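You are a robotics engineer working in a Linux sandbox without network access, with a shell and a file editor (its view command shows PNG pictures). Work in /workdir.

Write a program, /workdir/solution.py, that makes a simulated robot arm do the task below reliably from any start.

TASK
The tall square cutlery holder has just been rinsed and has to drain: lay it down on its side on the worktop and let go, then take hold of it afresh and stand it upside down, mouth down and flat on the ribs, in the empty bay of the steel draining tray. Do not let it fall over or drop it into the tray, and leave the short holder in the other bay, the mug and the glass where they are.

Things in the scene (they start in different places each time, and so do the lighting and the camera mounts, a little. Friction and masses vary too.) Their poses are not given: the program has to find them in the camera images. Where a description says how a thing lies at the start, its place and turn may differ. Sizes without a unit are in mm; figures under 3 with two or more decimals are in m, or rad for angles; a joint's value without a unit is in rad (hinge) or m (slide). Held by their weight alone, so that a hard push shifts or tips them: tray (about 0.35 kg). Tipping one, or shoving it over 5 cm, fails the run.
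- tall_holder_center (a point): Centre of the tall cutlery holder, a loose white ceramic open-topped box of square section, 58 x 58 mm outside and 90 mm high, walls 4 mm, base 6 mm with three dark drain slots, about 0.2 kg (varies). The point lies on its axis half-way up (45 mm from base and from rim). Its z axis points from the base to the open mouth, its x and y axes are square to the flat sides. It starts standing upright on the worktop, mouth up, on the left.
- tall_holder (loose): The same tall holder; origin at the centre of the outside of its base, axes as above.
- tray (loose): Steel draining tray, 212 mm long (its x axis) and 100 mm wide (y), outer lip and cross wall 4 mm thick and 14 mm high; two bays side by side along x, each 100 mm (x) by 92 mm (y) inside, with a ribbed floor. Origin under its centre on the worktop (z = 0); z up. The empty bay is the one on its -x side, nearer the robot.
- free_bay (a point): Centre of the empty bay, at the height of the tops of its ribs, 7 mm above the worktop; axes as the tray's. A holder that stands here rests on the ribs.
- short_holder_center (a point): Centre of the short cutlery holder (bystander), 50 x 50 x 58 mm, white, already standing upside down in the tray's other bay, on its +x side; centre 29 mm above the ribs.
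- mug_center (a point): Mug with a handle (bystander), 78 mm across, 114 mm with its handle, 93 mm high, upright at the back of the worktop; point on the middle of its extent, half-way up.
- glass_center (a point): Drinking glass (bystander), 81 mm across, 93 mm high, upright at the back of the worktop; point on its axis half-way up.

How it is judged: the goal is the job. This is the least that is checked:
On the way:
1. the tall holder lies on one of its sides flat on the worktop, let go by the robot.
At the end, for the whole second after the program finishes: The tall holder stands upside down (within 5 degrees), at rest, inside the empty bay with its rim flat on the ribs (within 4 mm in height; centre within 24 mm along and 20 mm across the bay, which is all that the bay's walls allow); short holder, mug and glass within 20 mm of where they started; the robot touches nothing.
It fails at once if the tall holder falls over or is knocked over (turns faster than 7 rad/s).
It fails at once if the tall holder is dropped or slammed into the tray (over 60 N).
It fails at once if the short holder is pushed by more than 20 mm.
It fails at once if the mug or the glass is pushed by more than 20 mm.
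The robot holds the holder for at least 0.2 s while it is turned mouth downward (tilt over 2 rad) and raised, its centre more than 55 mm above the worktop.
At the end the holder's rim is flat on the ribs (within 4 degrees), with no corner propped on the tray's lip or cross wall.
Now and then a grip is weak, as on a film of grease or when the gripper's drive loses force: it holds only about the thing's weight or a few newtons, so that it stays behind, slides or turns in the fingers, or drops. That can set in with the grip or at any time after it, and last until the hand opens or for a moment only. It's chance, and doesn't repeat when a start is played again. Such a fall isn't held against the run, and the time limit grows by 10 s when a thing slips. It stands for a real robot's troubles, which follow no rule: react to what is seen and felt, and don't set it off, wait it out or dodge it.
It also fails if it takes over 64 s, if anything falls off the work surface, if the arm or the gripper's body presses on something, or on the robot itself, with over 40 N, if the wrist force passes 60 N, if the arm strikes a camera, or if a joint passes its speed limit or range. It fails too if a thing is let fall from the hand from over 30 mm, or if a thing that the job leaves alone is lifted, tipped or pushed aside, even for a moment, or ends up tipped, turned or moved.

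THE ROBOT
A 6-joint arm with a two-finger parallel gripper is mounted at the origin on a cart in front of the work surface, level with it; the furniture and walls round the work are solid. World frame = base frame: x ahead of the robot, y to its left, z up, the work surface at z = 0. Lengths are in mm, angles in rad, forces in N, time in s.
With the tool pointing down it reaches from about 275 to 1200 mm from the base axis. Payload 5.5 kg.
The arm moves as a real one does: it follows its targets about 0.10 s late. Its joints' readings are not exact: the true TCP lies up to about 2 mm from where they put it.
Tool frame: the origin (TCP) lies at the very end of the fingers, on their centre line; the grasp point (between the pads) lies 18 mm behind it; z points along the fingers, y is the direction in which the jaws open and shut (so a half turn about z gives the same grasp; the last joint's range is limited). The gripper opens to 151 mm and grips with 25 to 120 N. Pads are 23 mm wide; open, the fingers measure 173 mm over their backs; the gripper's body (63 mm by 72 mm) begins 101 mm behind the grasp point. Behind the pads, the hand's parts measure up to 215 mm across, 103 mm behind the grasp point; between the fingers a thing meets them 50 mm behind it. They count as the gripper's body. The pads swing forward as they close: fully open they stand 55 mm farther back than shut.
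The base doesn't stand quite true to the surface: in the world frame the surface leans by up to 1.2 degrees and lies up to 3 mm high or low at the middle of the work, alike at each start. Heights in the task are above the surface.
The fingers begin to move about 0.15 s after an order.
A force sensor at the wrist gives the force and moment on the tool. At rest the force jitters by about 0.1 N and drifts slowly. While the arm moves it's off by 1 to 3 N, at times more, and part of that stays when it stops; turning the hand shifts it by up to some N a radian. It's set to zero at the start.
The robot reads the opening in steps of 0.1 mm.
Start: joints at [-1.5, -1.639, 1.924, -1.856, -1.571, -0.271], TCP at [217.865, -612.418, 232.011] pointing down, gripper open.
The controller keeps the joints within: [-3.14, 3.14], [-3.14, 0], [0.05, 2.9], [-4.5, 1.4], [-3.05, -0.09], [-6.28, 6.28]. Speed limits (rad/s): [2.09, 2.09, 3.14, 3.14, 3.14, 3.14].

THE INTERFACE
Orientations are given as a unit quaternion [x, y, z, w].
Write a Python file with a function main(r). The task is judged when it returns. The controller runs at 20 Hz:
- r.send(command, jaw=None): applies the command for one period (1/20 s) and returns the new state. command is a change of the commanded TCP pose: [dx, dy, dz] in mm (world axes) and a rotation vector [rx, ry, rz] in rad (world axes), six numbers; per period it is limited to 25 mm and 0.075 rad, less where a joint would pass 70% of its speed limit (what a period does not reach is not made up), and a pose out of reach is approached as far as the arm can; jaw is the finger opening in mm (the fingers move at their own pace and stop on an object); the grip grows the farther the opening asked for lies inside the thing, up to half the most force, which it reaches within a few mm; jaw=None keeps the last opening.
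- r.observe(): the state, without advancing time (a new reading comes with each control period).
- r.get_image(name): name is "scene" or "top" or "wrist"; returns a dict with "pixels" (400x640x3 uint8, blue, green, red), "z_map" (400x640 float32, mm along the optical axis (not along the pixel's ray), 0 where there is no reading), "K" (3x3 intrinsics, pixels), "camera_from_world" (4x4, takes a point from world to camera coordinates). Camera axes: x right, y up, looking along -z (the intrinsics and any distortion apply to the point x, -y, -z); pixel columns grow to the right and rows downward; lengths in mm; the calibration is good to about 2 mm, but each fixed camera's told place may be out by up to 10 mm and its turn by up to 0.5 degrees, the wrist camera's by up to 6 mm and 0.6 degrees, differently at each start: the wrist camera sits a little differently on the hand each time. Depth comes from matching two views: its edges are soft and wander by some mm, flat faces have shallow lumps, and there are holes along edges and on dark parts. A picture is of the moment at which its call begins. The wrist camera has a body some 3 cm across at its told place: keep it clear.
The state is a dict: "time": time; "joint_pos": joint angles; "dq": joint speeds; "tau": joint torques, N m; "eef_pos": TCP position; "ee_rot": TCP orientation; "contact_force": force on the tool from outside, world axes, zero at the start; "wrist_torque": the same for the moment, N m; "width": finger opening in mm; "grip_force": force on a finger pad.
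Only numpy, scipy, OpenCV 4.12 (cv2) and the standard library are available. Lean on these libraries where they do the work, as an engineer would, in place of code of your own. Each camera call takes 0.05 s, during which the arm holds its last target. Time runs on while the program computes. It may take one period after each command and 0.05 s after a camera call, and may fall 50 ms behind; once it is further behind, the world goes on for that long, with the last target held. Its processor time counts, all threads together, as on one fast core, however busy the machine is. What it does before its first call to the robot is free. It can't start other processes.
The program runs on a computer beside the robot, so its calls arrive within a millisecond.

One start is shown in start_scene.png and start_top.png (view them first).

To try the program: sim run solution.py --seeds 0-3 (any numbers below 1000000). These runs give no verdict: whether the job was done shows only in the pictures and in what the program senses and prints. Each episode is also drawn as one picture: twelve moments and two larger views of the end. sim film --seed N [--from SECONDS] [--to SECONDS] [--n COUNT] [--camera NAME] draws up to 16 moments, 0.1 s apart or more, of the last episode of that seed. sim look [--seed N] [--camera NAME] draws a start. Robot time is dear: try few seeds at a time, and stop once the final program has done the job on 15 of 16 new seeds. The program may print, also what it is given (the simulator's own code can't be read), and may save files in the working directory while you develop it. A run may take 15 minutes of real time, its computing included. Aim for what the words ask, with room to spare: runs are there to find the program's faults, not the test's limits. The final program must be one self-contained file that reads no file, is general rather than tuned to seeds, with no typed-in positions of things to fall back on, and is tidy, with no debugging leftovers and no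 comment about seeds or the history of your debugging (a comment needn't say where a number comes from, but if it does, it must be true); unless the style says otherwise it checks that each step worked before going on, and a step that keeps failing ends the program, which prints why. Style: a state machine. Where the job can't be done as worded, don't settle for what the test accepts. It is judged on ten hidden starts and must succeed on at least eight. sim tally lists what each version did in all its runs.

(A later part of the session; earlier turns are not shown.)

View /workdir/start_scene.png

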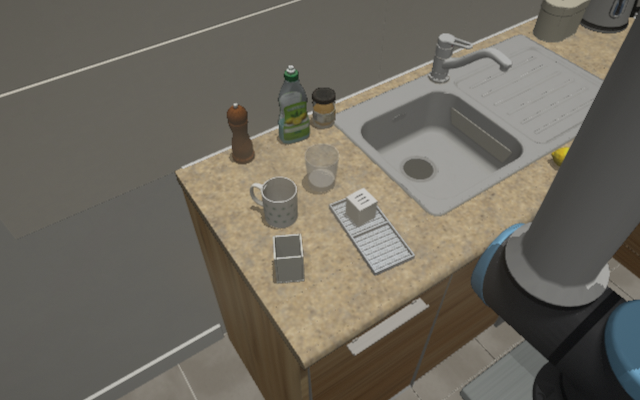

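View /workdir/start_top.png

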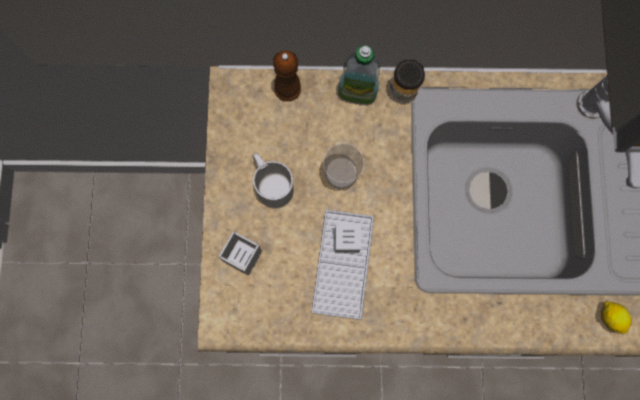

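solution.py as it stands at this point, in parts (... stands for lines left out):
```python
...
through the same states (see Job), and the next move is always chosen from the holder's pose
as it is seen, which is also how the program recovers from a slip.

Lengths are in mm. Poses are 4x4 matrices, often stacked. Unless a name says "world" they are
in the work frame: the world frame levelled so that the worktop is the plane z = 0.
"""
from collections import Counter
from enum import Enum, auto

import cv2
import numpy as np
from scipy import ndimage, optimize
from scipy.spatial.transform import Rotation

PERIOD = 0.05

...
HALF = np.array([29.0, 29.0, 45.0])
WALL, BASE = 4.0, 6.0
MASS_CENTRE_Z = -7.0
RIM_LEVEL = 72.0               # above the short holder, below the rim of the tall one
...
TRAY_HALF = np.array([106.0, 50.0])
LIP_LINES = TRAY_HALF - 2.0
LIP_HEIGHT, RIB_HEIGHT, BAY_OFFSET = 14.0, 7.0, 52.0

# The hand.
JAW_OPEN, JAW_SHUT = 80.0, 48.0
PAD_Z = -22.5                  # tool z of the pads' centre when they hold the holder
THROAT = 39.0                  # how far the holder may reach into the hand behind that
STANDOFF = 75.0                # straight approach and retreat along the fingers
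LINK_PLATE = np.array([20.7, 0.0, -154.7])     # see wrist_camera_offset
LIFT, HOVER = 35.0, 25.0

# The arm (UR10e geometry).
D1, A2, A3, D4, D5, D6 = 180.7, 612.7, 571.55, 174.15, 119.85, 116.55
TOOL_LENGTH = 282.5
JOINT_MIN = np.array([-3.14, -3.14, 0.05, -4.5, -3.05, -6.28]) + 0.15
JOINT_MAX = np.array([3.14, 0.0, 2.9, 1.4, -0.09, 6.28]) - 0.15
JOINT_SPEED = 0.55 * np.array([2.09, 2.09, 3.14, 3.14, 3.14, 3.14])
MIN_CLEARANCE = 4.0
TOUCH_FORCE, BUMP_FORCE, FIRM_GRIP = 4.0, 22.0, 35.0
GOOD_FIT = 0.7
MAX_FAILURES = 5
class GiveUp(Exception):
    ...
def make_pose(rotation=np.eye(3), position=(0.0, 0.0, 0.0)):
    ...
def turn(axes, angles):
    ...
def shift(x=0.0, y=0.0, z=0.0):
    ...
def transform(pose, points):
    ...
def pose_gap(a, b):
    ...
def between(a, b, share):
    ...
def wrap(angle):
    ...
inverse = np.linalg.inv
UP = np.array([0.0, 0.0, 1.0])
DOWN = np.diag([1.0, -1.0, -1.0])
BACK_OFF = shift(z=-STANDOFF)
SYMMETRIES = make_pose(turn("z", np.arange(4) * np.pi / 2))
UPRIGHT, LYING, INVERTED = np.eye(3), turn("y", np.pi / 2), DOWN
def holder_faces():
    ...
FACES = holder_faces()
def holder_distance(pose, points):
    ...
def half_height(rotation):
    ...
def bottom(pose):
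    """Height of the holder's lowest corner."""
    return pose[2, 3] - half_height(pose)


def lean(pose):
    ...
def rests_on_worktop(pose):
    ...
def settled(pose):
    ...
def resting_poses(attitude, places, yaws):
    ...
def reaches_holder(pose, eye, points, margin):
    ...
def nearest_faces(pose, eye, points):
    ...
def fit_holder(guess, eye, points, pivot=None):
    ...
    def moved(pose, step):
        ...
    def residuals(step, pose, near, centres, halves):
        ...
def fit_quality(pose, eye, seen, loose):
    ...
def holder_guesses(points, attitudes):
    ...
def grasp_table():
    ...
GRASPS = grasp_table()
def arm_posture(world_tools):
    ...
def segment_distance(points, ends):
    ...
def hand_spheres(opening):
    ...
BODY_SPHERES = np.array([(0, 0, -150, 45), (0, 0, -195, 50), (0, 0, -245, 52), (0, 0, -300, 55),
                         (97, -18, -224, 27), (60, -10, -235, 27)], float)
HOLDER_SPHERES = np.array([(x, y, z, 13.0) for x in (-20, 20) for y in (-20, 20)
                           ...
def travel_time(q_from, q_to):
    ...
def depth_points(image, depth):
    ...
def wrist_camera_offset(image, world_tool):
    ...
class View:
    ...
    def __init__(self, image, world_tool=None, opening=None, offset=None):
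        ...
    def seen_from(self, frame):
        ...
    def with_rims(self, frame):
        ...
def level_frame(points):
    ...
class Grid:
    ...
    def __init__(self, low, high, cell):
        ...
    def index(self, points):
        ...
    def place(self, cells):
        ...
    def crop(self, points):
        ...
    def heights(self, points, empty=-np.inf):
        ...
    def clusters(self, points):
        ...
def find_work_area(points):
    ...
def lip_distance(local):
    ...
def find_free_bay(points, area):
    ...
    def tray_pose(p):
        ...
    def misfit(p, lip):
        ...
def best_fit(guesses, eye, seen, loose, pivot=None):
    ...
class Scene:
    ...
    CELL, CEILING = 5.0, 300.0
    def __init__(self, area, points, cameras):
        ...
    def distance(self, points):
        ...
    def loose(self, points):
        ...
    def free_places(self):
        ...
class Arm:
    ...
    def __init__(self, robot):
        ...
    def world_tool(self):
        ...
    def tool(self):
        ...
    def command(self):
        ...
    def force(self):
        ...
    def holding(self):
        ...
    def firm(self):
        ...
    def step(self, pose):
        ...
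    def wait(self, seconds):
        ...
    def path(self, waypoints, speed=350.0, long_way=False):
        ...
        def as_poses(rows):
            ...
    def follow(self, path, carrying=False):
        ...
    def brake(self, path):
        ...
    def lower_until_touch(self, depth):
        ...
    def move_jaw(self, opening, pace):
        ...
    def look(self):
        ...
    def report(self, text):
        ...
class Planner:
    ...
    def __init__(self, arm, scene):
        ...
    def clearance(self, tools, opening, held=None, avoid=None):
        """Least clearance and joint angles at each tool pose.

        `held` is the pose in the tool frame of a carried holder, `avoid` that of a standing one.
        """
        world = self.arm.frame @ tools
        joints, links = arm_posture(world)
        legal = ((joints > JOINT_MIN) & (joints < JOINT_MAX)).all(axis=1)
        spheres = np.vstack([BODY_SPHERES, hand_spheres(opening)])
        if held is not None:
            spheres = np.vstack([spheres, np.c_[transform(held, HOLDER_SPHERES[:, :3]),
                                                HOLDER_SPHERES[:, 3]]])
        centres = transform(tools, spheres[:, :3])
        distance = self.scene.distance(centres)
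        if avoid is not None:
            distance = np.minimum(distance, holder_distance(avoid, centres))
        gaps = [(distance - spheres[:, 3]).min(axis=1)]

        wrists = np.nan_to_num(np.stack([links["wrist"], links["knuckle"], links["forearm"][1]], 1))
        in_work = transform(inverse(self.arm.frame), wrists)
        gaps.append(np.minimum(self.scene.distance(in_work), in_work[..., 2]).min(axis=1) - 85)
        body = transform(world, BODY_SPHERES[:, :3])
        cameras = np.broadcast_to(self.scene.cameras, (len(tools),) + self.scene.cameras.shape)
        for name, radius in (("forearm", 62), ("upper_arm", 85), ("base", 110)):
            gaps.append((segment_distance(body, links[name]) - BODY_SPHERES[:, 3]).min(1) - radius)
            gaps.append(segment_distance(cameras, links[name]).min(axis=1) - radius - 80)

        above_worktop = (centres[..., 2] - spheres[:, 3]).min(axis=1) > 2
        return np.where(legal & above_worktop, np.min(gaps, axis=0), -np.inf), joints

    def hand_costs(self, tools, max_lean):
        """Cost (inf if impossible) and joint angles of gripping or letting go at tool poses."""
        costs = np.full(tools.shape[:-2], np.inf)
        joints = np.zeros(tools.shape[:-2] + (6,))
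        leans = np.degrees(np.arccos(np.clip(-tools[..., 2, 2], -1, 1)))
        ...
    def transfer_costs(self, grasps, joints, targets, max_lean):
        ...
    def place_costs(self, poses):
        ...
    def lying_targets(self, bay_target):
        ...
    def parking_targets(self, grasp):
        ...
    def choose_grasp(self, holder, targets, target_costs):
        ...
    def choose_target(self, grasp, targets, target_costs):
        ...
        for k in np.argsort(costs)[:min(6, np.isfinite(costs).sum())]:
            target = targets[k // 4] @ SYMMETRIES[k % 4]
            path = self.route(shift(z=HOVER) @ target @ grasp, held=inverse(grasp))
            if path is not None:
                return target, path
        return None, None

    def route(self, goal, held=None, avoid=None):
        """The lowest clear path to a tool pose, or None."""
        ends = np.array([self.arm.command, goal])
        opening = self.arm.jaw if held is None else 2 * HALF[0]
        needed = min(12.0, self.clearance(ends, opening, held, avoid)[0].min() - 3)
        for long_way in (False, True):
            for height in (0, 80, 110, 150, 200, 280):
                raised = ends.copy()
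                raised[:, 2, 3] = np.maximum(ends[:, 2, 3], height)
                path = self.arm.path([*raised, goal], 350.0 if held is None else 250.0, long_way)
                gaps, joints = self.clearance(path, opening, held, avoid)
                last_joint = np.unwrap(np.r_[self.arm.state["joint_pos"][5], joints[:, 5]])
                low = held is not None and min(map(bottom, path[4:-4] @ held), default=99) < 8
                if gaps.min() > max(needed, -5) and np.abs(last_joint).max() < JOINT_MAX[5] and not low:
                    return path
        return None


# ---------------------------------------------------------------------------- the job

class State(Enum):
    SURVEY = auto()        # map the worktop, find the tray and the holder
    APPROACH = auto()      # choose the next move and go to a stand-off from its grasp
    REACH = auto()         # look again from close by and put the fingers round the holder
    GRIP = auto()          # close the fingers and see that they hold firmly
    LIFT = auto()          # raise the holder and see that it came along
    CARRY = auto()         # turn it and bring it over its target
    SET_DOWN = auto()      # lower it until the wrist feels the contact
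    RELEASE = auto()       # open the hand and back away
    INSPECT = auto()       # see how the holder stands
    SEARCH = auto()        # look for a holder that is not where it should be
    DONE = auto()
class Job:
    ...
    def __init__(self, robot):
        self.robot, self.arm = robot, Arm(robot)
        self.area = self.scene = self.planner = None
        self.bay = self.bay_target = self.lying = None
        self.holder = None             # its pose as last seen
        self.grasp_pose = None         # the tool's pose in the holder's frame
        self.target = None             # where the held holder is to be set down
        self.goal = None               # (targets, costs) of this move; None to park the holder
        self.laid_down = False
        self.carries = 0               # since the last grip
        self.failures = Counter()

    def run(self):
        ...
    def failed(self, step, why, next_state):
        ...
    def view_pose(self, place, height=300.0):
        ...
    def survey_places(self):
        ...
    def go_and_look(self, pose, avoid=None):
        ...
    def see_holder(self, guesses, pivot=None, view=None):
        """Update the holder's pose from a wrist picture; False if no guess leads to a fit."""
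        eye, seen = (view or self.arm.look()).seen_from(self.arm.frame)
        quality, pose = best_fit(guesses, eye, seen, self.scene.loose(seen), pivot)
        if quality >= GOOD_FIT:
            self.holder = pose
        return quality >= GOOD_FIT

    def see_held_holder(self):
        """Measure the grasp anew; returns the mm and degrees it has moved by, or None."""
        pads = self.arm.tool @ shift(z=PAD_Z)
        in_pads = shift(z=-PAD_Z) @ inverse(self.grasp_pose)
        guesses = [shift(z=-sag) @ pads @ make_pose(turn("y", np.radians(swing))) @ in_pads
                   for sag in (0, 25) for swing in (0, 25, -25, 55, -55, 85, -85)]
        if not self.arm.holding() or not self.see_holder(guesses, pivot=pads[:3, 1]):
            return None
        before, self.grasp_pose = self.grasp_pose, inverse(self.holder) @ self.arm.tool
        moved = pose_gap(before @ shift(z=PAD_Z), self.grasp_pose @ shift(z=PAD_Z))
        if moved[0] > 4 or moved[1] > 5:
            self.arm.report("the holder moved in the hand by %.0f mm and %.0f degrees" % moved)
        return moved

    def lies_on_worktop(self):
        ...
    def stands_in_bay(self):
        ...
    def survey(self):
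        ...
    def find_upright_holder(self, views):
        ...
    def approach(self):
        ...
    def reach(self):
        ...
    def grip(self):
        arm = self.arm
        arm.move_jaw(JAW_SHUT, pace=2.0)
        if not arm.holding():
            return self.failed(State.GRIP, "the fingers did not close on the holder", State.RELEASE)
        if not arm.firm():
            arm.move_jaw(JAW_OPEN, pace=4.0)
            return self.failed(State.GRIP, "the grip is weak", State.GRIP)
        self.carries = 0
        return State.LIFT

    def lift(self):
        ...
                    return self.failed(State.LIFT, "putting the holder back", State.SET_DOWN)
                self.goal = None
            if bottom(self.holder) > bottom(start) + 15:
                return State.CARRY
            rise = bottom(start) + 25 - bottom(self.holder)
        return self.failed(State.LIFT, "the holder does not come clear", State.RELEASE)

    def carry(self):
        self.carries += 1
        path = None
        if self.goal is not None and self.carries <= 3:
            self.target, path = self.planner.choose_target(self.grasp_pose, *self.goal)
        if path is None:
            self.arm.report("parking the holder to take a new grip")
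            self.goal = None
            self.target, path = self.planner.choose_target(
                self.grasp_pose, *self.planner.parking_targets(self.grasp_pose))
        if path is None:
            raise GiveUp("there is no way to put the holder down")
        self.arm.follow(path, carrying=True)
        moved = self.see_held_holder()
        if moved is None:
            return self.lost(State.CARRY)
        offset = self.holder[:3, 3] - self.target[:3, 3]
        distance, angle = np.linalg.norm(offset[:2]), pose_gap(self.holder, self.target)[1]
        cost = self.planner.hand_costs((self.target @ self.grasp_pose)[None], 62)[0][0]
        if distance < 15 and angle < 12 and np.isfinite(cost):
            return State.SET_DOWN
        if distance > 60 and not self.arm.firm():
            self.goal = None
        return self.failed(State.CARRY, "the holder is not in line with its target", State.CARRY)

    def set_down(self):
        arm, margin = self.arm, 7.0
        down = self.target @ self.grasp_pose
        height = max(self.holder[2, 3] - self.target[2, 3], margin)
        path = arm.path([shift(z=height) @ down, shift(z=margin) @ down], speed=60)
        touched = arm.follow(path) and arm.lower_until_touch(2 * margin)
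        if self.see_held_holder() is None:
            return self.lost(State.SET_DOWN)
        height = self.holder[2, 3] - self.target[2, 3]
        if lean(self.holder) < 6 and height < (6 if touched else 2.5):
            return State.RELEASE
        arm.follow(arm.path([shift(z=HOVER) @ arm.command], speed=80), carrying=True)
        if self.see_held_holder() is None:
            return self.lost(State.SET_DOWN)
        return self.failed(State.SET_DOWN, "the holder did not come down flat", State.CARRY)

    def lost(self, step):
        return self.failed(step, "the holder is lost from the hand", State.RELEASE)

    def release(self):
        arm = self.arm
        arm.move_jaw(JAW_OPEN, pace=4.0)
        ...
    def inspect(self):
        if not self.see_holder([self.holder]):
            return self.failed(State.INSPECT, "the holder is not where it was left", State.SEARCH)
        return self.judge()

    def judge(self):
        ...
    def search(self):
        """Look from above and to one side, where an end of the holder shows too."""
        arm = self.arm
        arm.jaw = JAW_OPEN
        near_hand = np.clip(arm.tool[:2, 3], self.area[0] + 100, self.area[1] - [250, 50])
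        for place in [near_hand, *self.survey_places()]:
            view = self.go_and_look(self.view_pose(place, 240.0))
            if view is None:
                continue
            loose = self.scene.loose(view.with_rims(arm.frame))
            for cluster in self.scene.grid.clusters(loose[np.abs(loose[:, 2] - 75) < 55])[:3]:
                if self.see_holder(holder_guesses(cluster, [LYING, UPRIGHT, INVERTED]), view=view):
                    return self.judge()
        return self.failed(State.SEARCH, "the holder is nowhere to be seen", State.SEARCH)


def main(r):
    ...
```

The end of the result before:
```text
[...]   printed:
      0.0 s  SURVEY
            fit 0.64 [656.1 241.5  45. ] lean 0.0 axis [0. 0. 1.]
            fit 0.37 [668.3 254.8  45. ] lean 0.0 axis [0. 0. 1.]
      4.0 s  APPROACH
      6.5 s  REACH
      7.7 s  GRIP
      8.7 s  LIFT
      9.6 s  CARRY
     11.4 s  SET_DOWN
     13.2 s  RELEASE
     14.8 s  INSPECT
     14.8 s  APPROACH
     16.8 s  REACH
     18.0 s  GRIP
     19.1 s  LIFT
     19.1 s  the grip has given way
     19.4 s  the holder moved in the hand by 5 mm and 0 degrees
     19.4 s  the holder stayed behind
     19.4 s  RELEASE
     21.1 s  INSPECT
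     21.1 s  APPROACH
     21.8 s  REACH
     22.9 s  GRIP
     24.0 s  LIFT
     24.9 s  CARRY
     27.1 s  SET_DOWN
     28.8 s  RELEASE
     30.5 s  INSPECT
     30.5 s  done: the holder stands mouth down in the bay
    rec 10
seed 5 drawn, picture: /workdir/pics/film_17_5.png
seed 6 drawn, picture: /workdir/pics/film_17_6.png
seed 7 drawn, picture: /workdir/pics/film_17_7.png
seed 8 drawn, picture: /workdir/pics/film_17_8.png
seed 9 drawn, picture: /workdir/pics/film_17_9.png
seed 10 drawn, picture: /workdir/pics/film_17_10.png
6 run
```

```bash
cd /workdir; cat > inject.py <<'E'

_J={}
_init=Job.__init__
def _i(s,r): _init(s,r); _J['job']=s
Job.__init__=_i
_rep=Arm.report
def _r(s,t):
    _rep(s,t)
    if t==_STATE and 't0' not in _J and _J['job'].laid_down==(_PHASE==2): _J['t0']=s.state['time']+_DT
Arm.report=_r
_send=_R.send
def _s(s,c,jaw=None):
    t=s.r.observe()['time']; on='t0' in _J and t>=_J['t0'] and 'end' not in _J
    if on and (jaw>58 or t>_J['t0']+_DUR): _J['end']=1; on=False
    if on and 'said' not in _J: _J['said']=1; print('   >>> inject',t)
    st=_send(s,c,_JAW if on else jaw)
    if _HIDE and 'said' in _J and (on or t<_J['t0']+_DUR+.4 and jaw<50): st=dict(st,grip_force=62.)
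    return st
R_obs=_R.observe
def _o(s):
    st=R_obs(s)
    return dict(st,grip_force=62.) if _HIDE and 'said' in _J and 'end' not in _J else st
_R.observe=_o
E
cat > inj.sh <<'E'
# name seed state phase dt jaw dur hide
(cat solution.py harness.py; echo "_STATE,_PHASE,_DT,_JAW,_DUR,_HIDE='$3',$4,$5,$6,$7,$8"; cat inject.py) > t_$1.py
sim run t_$1.py --seeds $2 > o_$1.txt 2>&1
echo "=== $*"; head -2 o_$1.txt; sed -n '/>>> inject/,$p' o_$1.txt | grep -v 'APPROACH$\|REACH$\|GRIP$\|INSPECT$'
E
bash inj.sh A 5 CARRY 1 0.7 57.97 99 0; bash inj.sh B 6 CARRY 1 0.9 60 0.4 0;  bash inj.sh D 8 CARRY 2 1.5 60 0.4 0; bash inj.sh E 9 CARRY 1 0.3 57.97 99 1
```

```text
=== A 5 CARRY 1 0.7 57.97 99 0
seed 5: ran (26.18 s, 0.73 s of it while the program computed)
  peaks (forces smoothed over 0.04 s; joint_speed as a share of its limit): {'wrist_N': 14.24, 'joint_speed': 0.54}
=== B 6 CARRY 1 0.9 60 0.4 0
seed 6: ran (26.16 s, 1.21 s of it while the program computed)
  peaks (forces smoothed over 0.04 s; joint_speed as a share of its limit): {'wrist_N': 17.02, 'joint_speed': 0.56}
=== D 8 CARRY 2 1.5 60 0.4 0
seed 8: ran (25.89 s, 1.24 s of it while the program computed)
  peaks (forces smoothed over 0.04 s; joint_speed as a share of its limit): {'wrist_N': 10.42, 'joint_speed': 0.54}
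=== E 9 CARRY 1 0.3 57.97 99 1
seed 9: ran (26.39 s, 1.09 s of it while the program computed)
  peaks (forces smoothed over 0.04 s; joint_speed as a share of its limit): {'wrist_N': 14.45, 'joint_speed': 0.55}
```

```bash
cd /workdir; cat o_B.txt | head -30; tail -32 t_B.py | head -12
```

```text
seed 6: ran (26.16 s, 1.21 s of it while the program computed)
  peaks (forces smoothed over 0.04 s; joint_speed as a share of its limit): {'wrist_N': 17.02, 'joint_speed': 0.56}
  printed:
      0.0 s  SURVEY
            fit 0.90 [560.6 212.4  45. ] lean 0.0 axis [0. 0. 1.]
            fit 0.89 [560.9 212.2  45. ] lean 0.0 axis [0. 0. 1.]
            fit 0.64 [694.5 260.7  45. ] lean 0.0 axis [0. 0. 1.]
            fit 0.37 [708.1 271.5  45. ] lean 0.0 axis [0. 0. 1.]
      4.2 s  APPROACH
      6.4 s  REACH
            fit 0.97 [560.4 211.1  45. ] lean 0.0 axis [0. 0. 1.]
      7.6 s  GRIP
      8.6 s  LIFT
            fit 0.99 [560.5 211.4  79.9] lean 0.0 axis [-0. -0.  1.]
      9.5 s  CARRY
            fit 0.98 [504.7 194.2  53.4] lean 0.2 axis [0.5  0.87 0.  ]
     11.3 s  SET_DOWN
            fit 0.99 [504.5 193.5  29.6] lean 0.0 axis [0.5  0.87 0.  ]
     12.9 s  RELEASE
     14.6 s  INSPECT
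            fit 0.98 [505.5 193.1  29.5] lean 0.1 axis [ 0.49  0.87 -0.  ]
     14.6 s  APPROACH
     16.5 s  REACH
            fit 0.97 [504.5 193.7  29. ] lean 0.0 axis [ 0.51  0.86 -0.  ]
     17.7 s  GRIP
     18.8 s  LIFT
            fit 0.98 [504.5 193.8  64.3] lean 0.3 axis [0.51 0.86 0.  ]
     19.7 s  CARRY
            fit 0.98 [481.3  -2.8  76.6] lean 0.1 axis [-0.  0. -1.]
     21.6 s  SET_DOWN
    def send(s,c,jaw=None):
        st=s.r.send(c,jaw); _REC['log'].append((st,np.array(c),jaw)); return st
    def get_image(s,n):
        st=s.r.observe(); im=s.r.get_image(n); _REC['img'].append((n,st,im)); return im
def main(r):
    try: _main(_R(r))
    finally:
        k=len(_os.listdir('rec')); print('rec',k); _pk.dump(_REC,open(f'rec/r{k}.pkl','wb'))
_STATE,_PHASE,_DT,_JAW,_DUR,_HIDE='CARRY',1,0.9,60,0.4,0

_J={}
_init=Job.__init__
```

```bash
cd /workdir; tail -24 t_B.py; grep -n inject o_*.txt; sed -n '30,60p' o_B.txt; grep -n 'self.jaw\b' solution.py
```

```text
_STATE,_PHASE,_DT,_JAW,_DUR,_HIDE='CARRY',1,0.9,60,0.4,0

_J={}
_init=Job.__init__
def _i(s,r): _init(s,r); _J['job']=s
Job.__init__=_i
_rep=Arm.report
def _r(s,t):
    _rep(s,t)
    if t==_STATE and 't0' not in _J and _J['job'].laid_down==(_PHASE==2): _J['t0']=s.state['time']+_DT
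Arm.report=_r
_send=_R.send
def _s(s,c,jaw=None):
    t=s.r.observe()['time']; on='t0' in _J and t>=_J['t0'] and 'end' not in _J
    if on and (jaw>58 or t>_J['t0']+_DUR): _J['end']=1; on=False
    if on and 'said' not in _J: _J['said']=1; print('   >>> inject',t)
    st=_send(s,c,_JAW if on else jaw)
    if _HIDE and 'said' in _J and (on or t<_J['t0']+_DUR+.4 and jaw<50): st=dict(st,grip_force=62.)
    return st
R_obs=_R.observe
def _o(s):
    st=R_obs(s)
    return dict(st,grip_force=62.) if _HIDE and 'said' in _J and 'end' not in _J else st
_R.observe=_o
     21.6 s  SET_DOWN
            fit 0.98 [481.8  -3.2  52.8] lean 0.0 axis [ 0.  0. -1.]
     23.1 s  RELEASE
     24.8 s  INSPECT
            fit 0.97 [483.2  -3.1  52.5] lean 0.1 axis [-0. -0. -1.]
     24.8 s  done: the holder stands mouth down in the bay
    rec 12
seed 6 drawn, picture: /workdir/pics/film_19_6.png
1 run
541:        self.jaw = self.state["width"]
568:        self.state = self.robot.send(np.r_[world[:3, 3] - self.world_command[:3, 3], spin], self.jaw)
636:        while self.jaw != opening:
637:            gap = opening - self.jaw
638:            self.jaw = opening if abs(gap) <= pace else self.jaw + np.sign(gap) * pace
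```

```bash
cd /workdir; python3 -c "
import t_B as T
print(T.Arm.report,T._R.send,T.Job.__init__,T._STATE,T._PHASE)
class F:
    t=0
    def observe(s): return dict(time=s.t,ee_rot=[1,0,0,0],eef_pos=[500,0,200],width=58)
    def send(s,c,jaw=None): s.t+=.05; print(jaw,end=' '); return s.observe()
j=T.Job(T._R(F()));j.arm.jaw=48;j.arm.report('CARRY');print(T._J);j.arm.wait(2)
"; ls -la t_*.py; sim tally
```

```text
<function _r at 0x7f0855910180> <function _R.send at 0x7f085590ff60> <function _i at 0x7f08559100e0> CARRY 1
  0.0 s  CARRY
{'job': <t_B.Job object at 0x7f08566cef90>, 't0': 0.9}
48 48 48 48 48 48 48 48 48 48 48 48 48 48 48 48 48 48 48 48 48 48 48 48 48 48 48 48 48 48 48 48 48 48 48 48 48 48 48 48 -rw-r--r-- 1 agent agent 52360 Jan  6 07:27 t_A.py
-rw-r--r-- 1 agent agent 52358 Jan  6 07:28 t_B.py
-rw-r--r-- 1 agent agent 52358 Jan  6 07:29 t_D.py
-rw-r--r-- 1 agent agent 52360 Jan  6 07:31 t_E.py
version 1, probe.py: 1 runs, on seeds 0; peak wrist force 0 N, highest fall 0 mm, largest shift of a thing to be left alone 0 mm
version 2, probe.py: 5 runs, on seeds 0-4; peak wrist force 2 N, highest fall 0 mm, largest shift of a thing to be left alone 0 mm
version 3, trial.py: 1 runs, on seeds 0; peak wrist force 15 N, highest fall 0 mm, largest shift of a thing to be left alone 0 mm
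version 4, trial.py: 4 runs, on seeds 1-4; peak wrist force 19 N, highest fall 0 mm, largest shift of a thing to be left alone 0 mm
version 5, trial.py: 6 runs, on seeds 5-10; peak wrist force 18 N, highest fall 0 mm, largest shift of a thing to be left alone 0 mm
version 6, t_A.py: 1 runs, on seeds 5; peak wrist force 14 N, highest fall 0 mm, largest shift of a thing to be left alone 0 mm
version 7, t_B.py: 1 runs, on seeds 6; peak wrist force 17 N, highest fall 0 mm, largest shift of a thing to be left alone 0 mm
version 8, t_D.py: 1 runs, on seeds 8; peak wrist force 10 N, highest fall 0 mm, largest shift of a thing to be left alone 0 mm
version 9, t_E.py: 1 runs, on seeds 9; peak wrist force 14 N, highest fall 0 mm, largest shift of a thing to be left alone 0 mm
The program as it stands hasn't run.
```

```bash
cd /workdir; echo '_R.send=_s' >> inject.py; bash inj.sh A 5 CARRY 1 0.7 57.97 99 0 & bash inj.sh B 6 CARRY 1 0.9 60 0.4 0 >b.txt;  wait; cat b.txt; bash inj.sh D 8 CARRY 2 1.5 60 0.4 0; bash inj.sh E 9 CARRY 1 0.3 57.97 99 1
```

```text
=== A 5 CARRY 1 0.7 57.97 99 0
seed 5: ran (37.4 s, 1.3 s of it while the program computed)
  peaks (forces smoothed over 0.04 s; joint_speed as a share of its limit): {'wrist_N': 15.07, 'joint_speed': 0.55}
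       >>> inject 10.1917
     10.4 s  the grip has given way
            fit 0.99 [528.4 237.9  63.9] lean 29.7 axis [0.07 0.49 0.87]
     10.7 s  the holder moved in the hand by 3 mm and 19 degrees
     10.7 s  the holder is not in line with its target
     10.7 s  CARRY
     10.7 s  parking the holder to take a new grip
            fit 0.98 [518.6 241.2  60.1] lean 13.9 axis [0.12 0.21 0.97]
     11.7 s  the holder moved in the hand by 9 mm and 14 degrees
     11.7 s  the holder is not in line with its target
     11.7 s  CARRY
     11.7 s  parking the holder to take a new grip
            fit 0.98 [519.1 241.8  63.8] lean 10.7 axis [0.09 0.16 0.98]
     12.5 s  the holder moved in the hand by 6 mm and 11 degrees
     12.5 s  SET_DOWN
            fit 0.98 [521.8 246.   46.1] lean 0.0 axis [-0.  0.  1.]
     14.7 s  the holder moved in the hand by 8 mm and 0 degrees
     14.7 s  RELEASE
            fit 0.97 [522.4 245.8  48.6] lean 0.5 axis [-0.01  0.    1.  ]
            fit 0.97 [521.8 246.   45. ] lean 0.0 axis [ 0. -0.  1.]
     19.4 s  LIFT
            fit 0.99 [521.9 246.2  79.3] lean 0.1 axis [-0. -0.  1.]
     20.3 s  CARRY
            fit 0.98 [552.8 248.3  53.4] lean 0.1 axis [0.5  0.87 0.  ]
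     22.1 s  SET_DOWN
            fit 0.99 [552.4 247.2  30. ] lean 0.0 axis [ 0.5   0.87 -0.  ]
     23.6 s  RELEASE
            fit 0.98 [553.1 247.5  30.1] lean 0.3 axis [ 0.5   0.87 -0.  ]
            fit 0.97 [551.1 248.1  29. ] lean 0.0 axis [0.5  0.87 0.  ]
     29.4 s  LIFT
            fit 0.98 [551.1 248.3  63.5] lean 0.0 axis [0.5  0.87 0.  ]
     30.3 s  CARRY
            fit 0.98 [458.2 101.2  76.9] lean 0.1 axis [-0.  0. -1.]
     32.8 s  SET_DOWN
            fit 0.98 [458.3 101.2  52.4] lean 0.0 axis [-0.  0. -1.]
     34.4 s  RELEASE
            fit 0.97 [458.4 101.5  52.6] lean 0.5 axis [ 0.01 -0.01 -1.  ]
     36.0 s  done: the holder stands mouth down in the bay
    rec 16
seed 5 drawn, picture: /workdir/pics/film_22_5.png
1 run
=== B 6 CARRY 1 0.9 60 0.4 0
seed 6: ran (12.73 s, 1.68 s of it while the program computed)
  peaks (forces smoothed over 0.04 s; joint_speed as a share of its limit): {'wrist_N': 16.05, 'joint_speed': 0.49}
       >>> inject 10.525
     10.7 s  the grip has given way
            fit 0.97 [522.2 216.8  29.6] lean 0.1 axis [ 0.47  0.88 -0.  ]
     11.0 s  the holder moved in the hand by 46 mm and 20 degrees
     11.0 s  the holder is not in line with its target
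     11.0 s  CARRY
     11.0 s  parking the holder to take a new grip
     11.0 s  giving up: there is no way to put the holder down
    rec 15
seed 6 drawn, picture: /workdir/pics/film_23_6.png
1 run
=== D 8 CARRY 2 1.5 60 0.4 0
seed 8: ran (25.32 s, 0.77 s of it while the program computed)
  peaks (forces smoothed over 0.04 s; joint_speed as a share of its limit): {'wrist_N': 12.13, 'joint_speed': 0.55}
       >>> inject 20.4167
     20.6 s  the grip has given way
            fit 0.98 [463.5  43.1  52.9] lean 0.1 axis [-0. -0. -1.]
     20.9 s  the holder moved in the hand by 24 mm and 0 degrees
     20.9 s  SET_DOWN
            fit 0.98 [464.4  40.6  52.8] lean 0.1 axis [ 0.  0. -1.]
     22.3 s  RELEASE
            fit 0.97 [463.9  41.   52.8] lean 0.5 axis [ 0.01 -0.   -1.  ]
     24.0 s  done: the holder stands mouth down in the bay
    rec 17
seed 8 drawn, picture: /workdir/pics/film_24_8.png
1 run
=== E 9 CARRY 1 0.3 57.97 99 1
seed 9: ran (14.4 s, 1.2 s of it while the program computed)
  peaks (forces smoothed over 0.04 s; joint_speed as a share of its limit): {'wrist_N': 6.1, 'joint_speed': 0.48}
       >>> inject 11.25
            fit 0.98 [554.8 279.7  46.6] lean 0.1 axis [0. 0. 1.]
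     12.8 s  the holder moved in the hand by 8 mm and 90 degrees
     12.8 s  the holder is not in line with its target
     12.8 s  CARRY
     12.8 s  parking the holder to take a new grip
     12.8 s  giving up: there is no way to put the holder down
    rec 18
seed 9 drawn, picture: /workdir/pics/film_25_9.png
1 run
```

```bash
cd /workdir; python3 - <<'E'
s=open('solution.py').read()
def rep(a,b):
    global s
    assert s.count(a)==1,a
    s=s.replace(a,b)
rep("LIFT, HOVER = 35.0, 25.0","LIFT, HOVER = 35.0, 22.0")
rep('''        spheres = np.vstack([BODY_SPHERES, hand_spheres(opening)])
        if held''','''        spheres = np.vstack([BODY_SPHERES, hand_spheres(opening)])
        legal &= (transform(tools, spheres[:, :3])[..., 2] - spheres[:, 3]).min(axis=1) > 2
        if held''')
rep('''
        above_worktop = (centres[..., 2] - spheres[:, 3]).min(axis=1) > 2
        return np.where(legal & above_worktop, np''','''        return np.where(legal, np''')
a=s.index("    def route(self");b=s.index("# ---------------------------------------------------------------------------- the job")
s=s[:a]+'''    def route(self, goal, held=None, avoid=None):
        """The lowest clear path to a tool pose, or None."""
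        ends = np.array([self.arm.command, goal])
        opening = self.arm.jaw if held is None else 2 * HALF[0]
        at_start, at_goal = self.clearance(ends, opening, held, avoid)[0]
        needed = np.clip(min(at_start, at_goal) - 3, 1, 12)
        for long_way in (False, True):
            for height in (0, 80, 110, 150, 200, 280):
                raised = ends.copy()
                raised[:, 2, 3] = np.maximum(ends[:, 2, 3], height)
                path = self.arm.path([*raised, goal], 350.0 if held is None else 250.0, long_way)
                gaps, joints = self.clearance(path, opening, held, avoid)
                leaving = np.arange(len(path)) < 9          # a tight start takes time to get out of
                clear = gaps >= np.where(leaving, min(needed, at_start - 3), needed)
                if held is not None:
                    floor = np.where(leaving, min(8, bottom(ends[0] @ held) - 1), 8)
                    clear &= bottom(path @ held) >= floor
                last_joint = np.unwrap(np.r_[self.arm.state["joint_pos"][5], joints[:, 5]])
                if clear.all() and np.abs(last_joint).max() < JOINT_MAX[5]:
                    return path
        return None


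'''+s[b:]
rep("return pose[2, 3] - half_height(pose)","return pose[..., 2, 3] - half_height(pose)")
rep("        self.carries = 0               # since the last grip\n","")
rep("        self.carries = 0\n","        self.failures[State.CARRY] = 0\n")
a=s.index("    def carry(self):");b=s.index("    def lost(self")
s=s[:a]+'''    def carry(self):
        arm, path = self.arm, None
        if self.goal is not None and self.failures[State.CARRY] < 3:
            self.target, path = self.planner.choose_target(self.grasp_pose, *self.goal)
        if path is None:
            arm.report("parking the holder to take a new grip")
            self.goal = None
            self.target, path = self.planner.choose_target(
                self.grasp_pose, *self.planner.parking_targets(self.grasp_pose))
        if path is None:
            raise GiveUp("there is no way to put the holder down")
        arm.follow(path, carrying=True)
        if self.see_held_holder() is None:
            return self.lost(State.CARRY)
        if rests_on_worktop(self.holder) or self.stands_in_bay():
            return self.failed(State.CARRY, "the holder has slid down", State.RELEASE)
        distance = np.linalg.norm(self.holder[:2, 3] - self.target[:2, 3])
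        angle = pose_gap(self.holder, self.target)[1]
        cost = self.planner.hand_costs((self.target @ self.grasp_pose)[None], 62)[0][0]
        if distance < 15 and angle < (12 if arm.firm() else 20) and np.isfinite(cost):
            return State.SET_DOWN
        if not arm.firm() and (distance > 60 or angle > 25):
            self.goal = None
        return self.failed(State.CARRY, "the holder is not in line with its target", State.CARRY)

    def set_down(self):
        arm = self.arm
        height = max(self.holder[2, 3] - self.target[2, 3], 0)
        above = shift(z=height) @ self.target @ self.grasp_pose
        touched = (arm.follow(arm.path([above], speed=60))
                   and arm.lower_until_touch(height + 6))
        if self.see_held_holder() is None:
            return self.lost(State.SET_DOWN)
        height = self.holder[2, 3] - self.target[2, 3]
        if lean(self.holder) < 5 and height < (5.5 if touched else 4):
            return State.RELEASE
        arm.follow(arm.path([shift(z=HOVER) @ arm.command], speed=80), carrying=True)
        if self.see_held_holder() is None:
            return self.lost(State.SET_DOWN)
        return self.failed(State.SET_DOWN, "the holder did not come down flat", State.CARRY)

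'''+s[b:]
rep('''        if not self.see_holder([self.holder]):
''','''        view = self.arm.look()
        if not self.see_holder(chain([self.holder], self.guesses_in(view)), view=view):
''')
rep('''            if view is None:
                continue
            loose = self.scene.loose(view.with_rims(arm.frame))
            for cluster in self.scene.grid.clusters(loose[np.abs(loose[:, 2] - 75) < 55])[:3]:
                if self.see_holder(holder_guesses(cluster, [LYING, UPRIGHT, INVERTED]), view=view):
                    return self.judge()
''','''            if view is not None and self.see_holder(self.guesses_in(view), view=view):
                return self.judge()
''')
rep('''    def see_held_holder(self):''','''    def guesses_in(self, view):
        """Poses of the holder suggested by whatever in a view is not part of the scene."""
        loose = self.scene.loose(view.with_rims(self.arm.frame))
        for cluster in self.scene.grid.clusters(loose[(loose[:, 2] > 20) & (loose[:, 2] < 130)])[:3]:
            yield from holder_guesses(cluster, [LYING, UPRIGHT, INVERTED])

    def see_held_holder(self):''')
rep("from enum import Enum, auto\n","from enum import Enum, auto\nfrom itertools import chain\n")
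open('solution.py','w').write(s)
E
bash inj.sh B 6 CARRY 1 0.9 64 0.15 0 >b.txt & sleep 5; bash inj.sh E 9 CARRY 1 0.3 57.97 99 1 > e.txt & sleep 5; bash inj.sh F 7 CARRY 2 0.9 64 0.15 0 > f.txt &  sleep 5; bash inj.sh G 10 CARRY 2 1.3 64 0.15 0 > g.txt; wait; cat b.txt e.txt f.txt g.txt
```

```text
=== B 6 CARRY 1 0.9 64 0.15 0
seed 6: ran (25.01 s, 1.46 s of it while the program computed)
  peaks (forces smoothed over 0.04 s; joint_speed as a share of its limit): {'wrist_N': 27.95, 'joint_speed': 0.56}
       >>> inject 10.425
     10.6 s  the grip has given way
            fit 0.98 [519.7 209.3  29.4] lean 0.1 axis [ 0.47  0.88 -0.  ]
     10.9 s  the holder moved in the hand by 40 mm and 20 degrees
     10.9 s  the holder has slid down
     10.9 s  RELEASE
            fit 0.97 [519.2 208.   29.4] lean 0.2 axis [ 0.47  0.88 -0.  ]
            fit 0.97 [517.7 209.3  29. ] lean 0.0 axis [ 0.47  0.88 -0.  ]
     16.6 s  LIFT
     17.1 s  the grip has given way
            fit 0.98 [517.5 208.8  58.7] lean 2.3 axis [ 0.47  0.88 -0.04]
     17.4 s  CARRY
            fit 0.98 [481.4  -2.9  73.6] lean 0.2 axis [-0.  0. -1.]
     19.4 s  SET_DOWN
            fit 0.98 [481.9  -3.4  52.6] lean 0.1 axis [ 0.  0. -1.]
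     21.9 s  RELEASE
            fit 0.97 [481.9  -2.8  52.5] lean 0.1 axis [ 0.  0. -1.]
     23.6 s  done: the holder stands mouth down in the bay
    rec 19
seed 6 drawn, picture: /workdir/pics/film_26_6.png
1 run
=== E 9 CARRY 1 0.3 57.97 99 1
seed 9: ran (37.98 s, 1.28 s of it while the program computed)
  peaks (forces smoothed over 0.04 s; joint_speed as a share of its limit): {'wrist_N': 13.08, 'joint_speed': 0.55}
       >>> inject 9.75
            fit 0.98 [546.9 265.4  48.5] lean 27.9 axis [0.44 0.77 0.47]
     11.3 s  the holder moved in the hand by 9 mm and 28 degrees
     11.3 s  the holder is not in line with its target
     11.3 s  CARRY
     11.3 s  parking the holder to take a new grip
            fit 0.98 [553.2 276.2  46.6] lean 0.4 axis [0.   0.01 1.  ]
     13.0 s  the holder moved in the hand by 31 mm and 0 degrees
     13.0 s  the holder has slid down
     13.0 s  RELEASE
            fit 0.97 [552.  276.2  45.3] lean 1.2 axis [ 0.02 -0.01  1.  ]
            fit 0.97 [552.6 276.6  45. ] lean 0.0 axis [-0.  0.  1.]
     18.0 s  LIFT
            fit 0.99 [552.9 277.2  78.7] lean 0.0 axis [0. 0. 1.]
     18.9 s  CARRY
            fit 0.98 [541.8 256.6  50.5] lean 0.1 axis [0.5  0.87 0.  ]
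     20.7 s  SET_DOWN
            fit 0.99 [541.4 255.6  30.2] lean 0.1 axis [ 0.5   0.87 -0.  ]
     23.2 s  RELEASE
            fit 0.98 [541.1 256.   30.8] lean 0.1 axis [ 0.5   0.86 -0.  ]
            fit 0.97 [540.2 255.6  29. ] lean 0.0 axis [0.51 0.86 0.  ]
     29.0 s  LIFT
            fit 0.98 [540.4 256.1  62.9] lean 0.1 axis [ 0.51  0.86 -0.  ]
     29.9 s  CARRY
            fit 0.98 [502.3  86.5  73.9] lean 0.2 axis [-0.  0. -1.]
     32.4 s  SET_DOWN
            fit 0.98 [502.4  86.6  52.3] lean 0.1 axis [-0.  0. -1.]
     34.9 s  RELEASE
            fit 0.97 [502.4  85.8  53. ] lean 0.4 axis [-0.01  0.   -1.  ]
     36.6 s  done: the holder stands mouth down in the bay
    rec 20
seed 9 drawn, picture: /workdir/pics/film_27_9.png
1 run
=== F 7 CARRY 2 0.9 64 0.15 0
seed 7: ran (37.3 s, 1.55 s of it while the program computed)
  peaks (forces smoothed over 0.04 s; joint_speed as a share of its limit): {'wrist_N': 16.9, 'joint_speed': 0.56}
       >>> inject 23.5583
     23.8 s  the grip has given way
     24.1 s  the holder is lost from the hand
     24.1 s  RELEASE
            fit 0.97 [550.6 142.7  36.4] lean 8.3 axis [-0.2   0.97 -0.14]
            fit 0.97 [552.6 142.8  36.9] lean 8.4 axis [-0.19  0.97 -0.13]
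     29.0 s  LIFT
            fit 0.98 [552.5 142.7  71.3] lean 8.6 axis [-0.19  0.97 -0.14]
     29.9 s  CARRY
            fit 0.98 [578.7  42.   73.6] lean 0.3 axis [-0.  0. -1.]
     31.7 s  SET_DOWN
            fit 0.98 [579.3  41.6  51.9] lean 0.0 axis [ 0.  0. -1.]
     34.2 s  RELEASE
            fit 0.97 [578.8  42.5  51.8] lean 0.3 axis [-0.  0. -1.]
     36.0 s  done: the holder stands mouth down in the bay
    rec 22
seed 7 drawn, picture: /workdir/pics/film_28_7.png
1 run
=== G 10 CARRY 2 1.3 64 0.15 0
seed 10: ran (29.17 s, 1.22 s of it while the program computed)
  peaks (forces smoothed over 0.04 s; joint_speed as a share of its limit): {'wrist_N': 15.32, 'joint_speed': 0.56}
       >>> inject 22.2667
     22.5 s  the grip has given way
            fit 0.98 [550.1  33.3  53.8] lean 7.3 axis [ 0.01  0.13 -0.99]
     22.8 s  the holder moved in the hand by 25 mm and 5 degrees
     22.8 s  the holder is not in line with its target
     22.8 s  CARRY
            fit 0.98 [550.6  17.7  73.7] lean 1.1 axis [-0.   -0.02 -1.  ]
     23.5 s  SET_DOWN
            fit 0.98 [551.   18.2  50.8] lean 0.1 axis [ 0. -0. -1.]
     26.1 s  RELEASE
            fit 0.97 [551.7  18.6  51.1] lean 0.4 axis [ 0.   -0.01 -1.  ]
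     27.8 s  done: the holder stands mouth down in the bay
    rec 21
seed 10 drawn, picture: /workdir/pics/film_29_10.png
1 run
```

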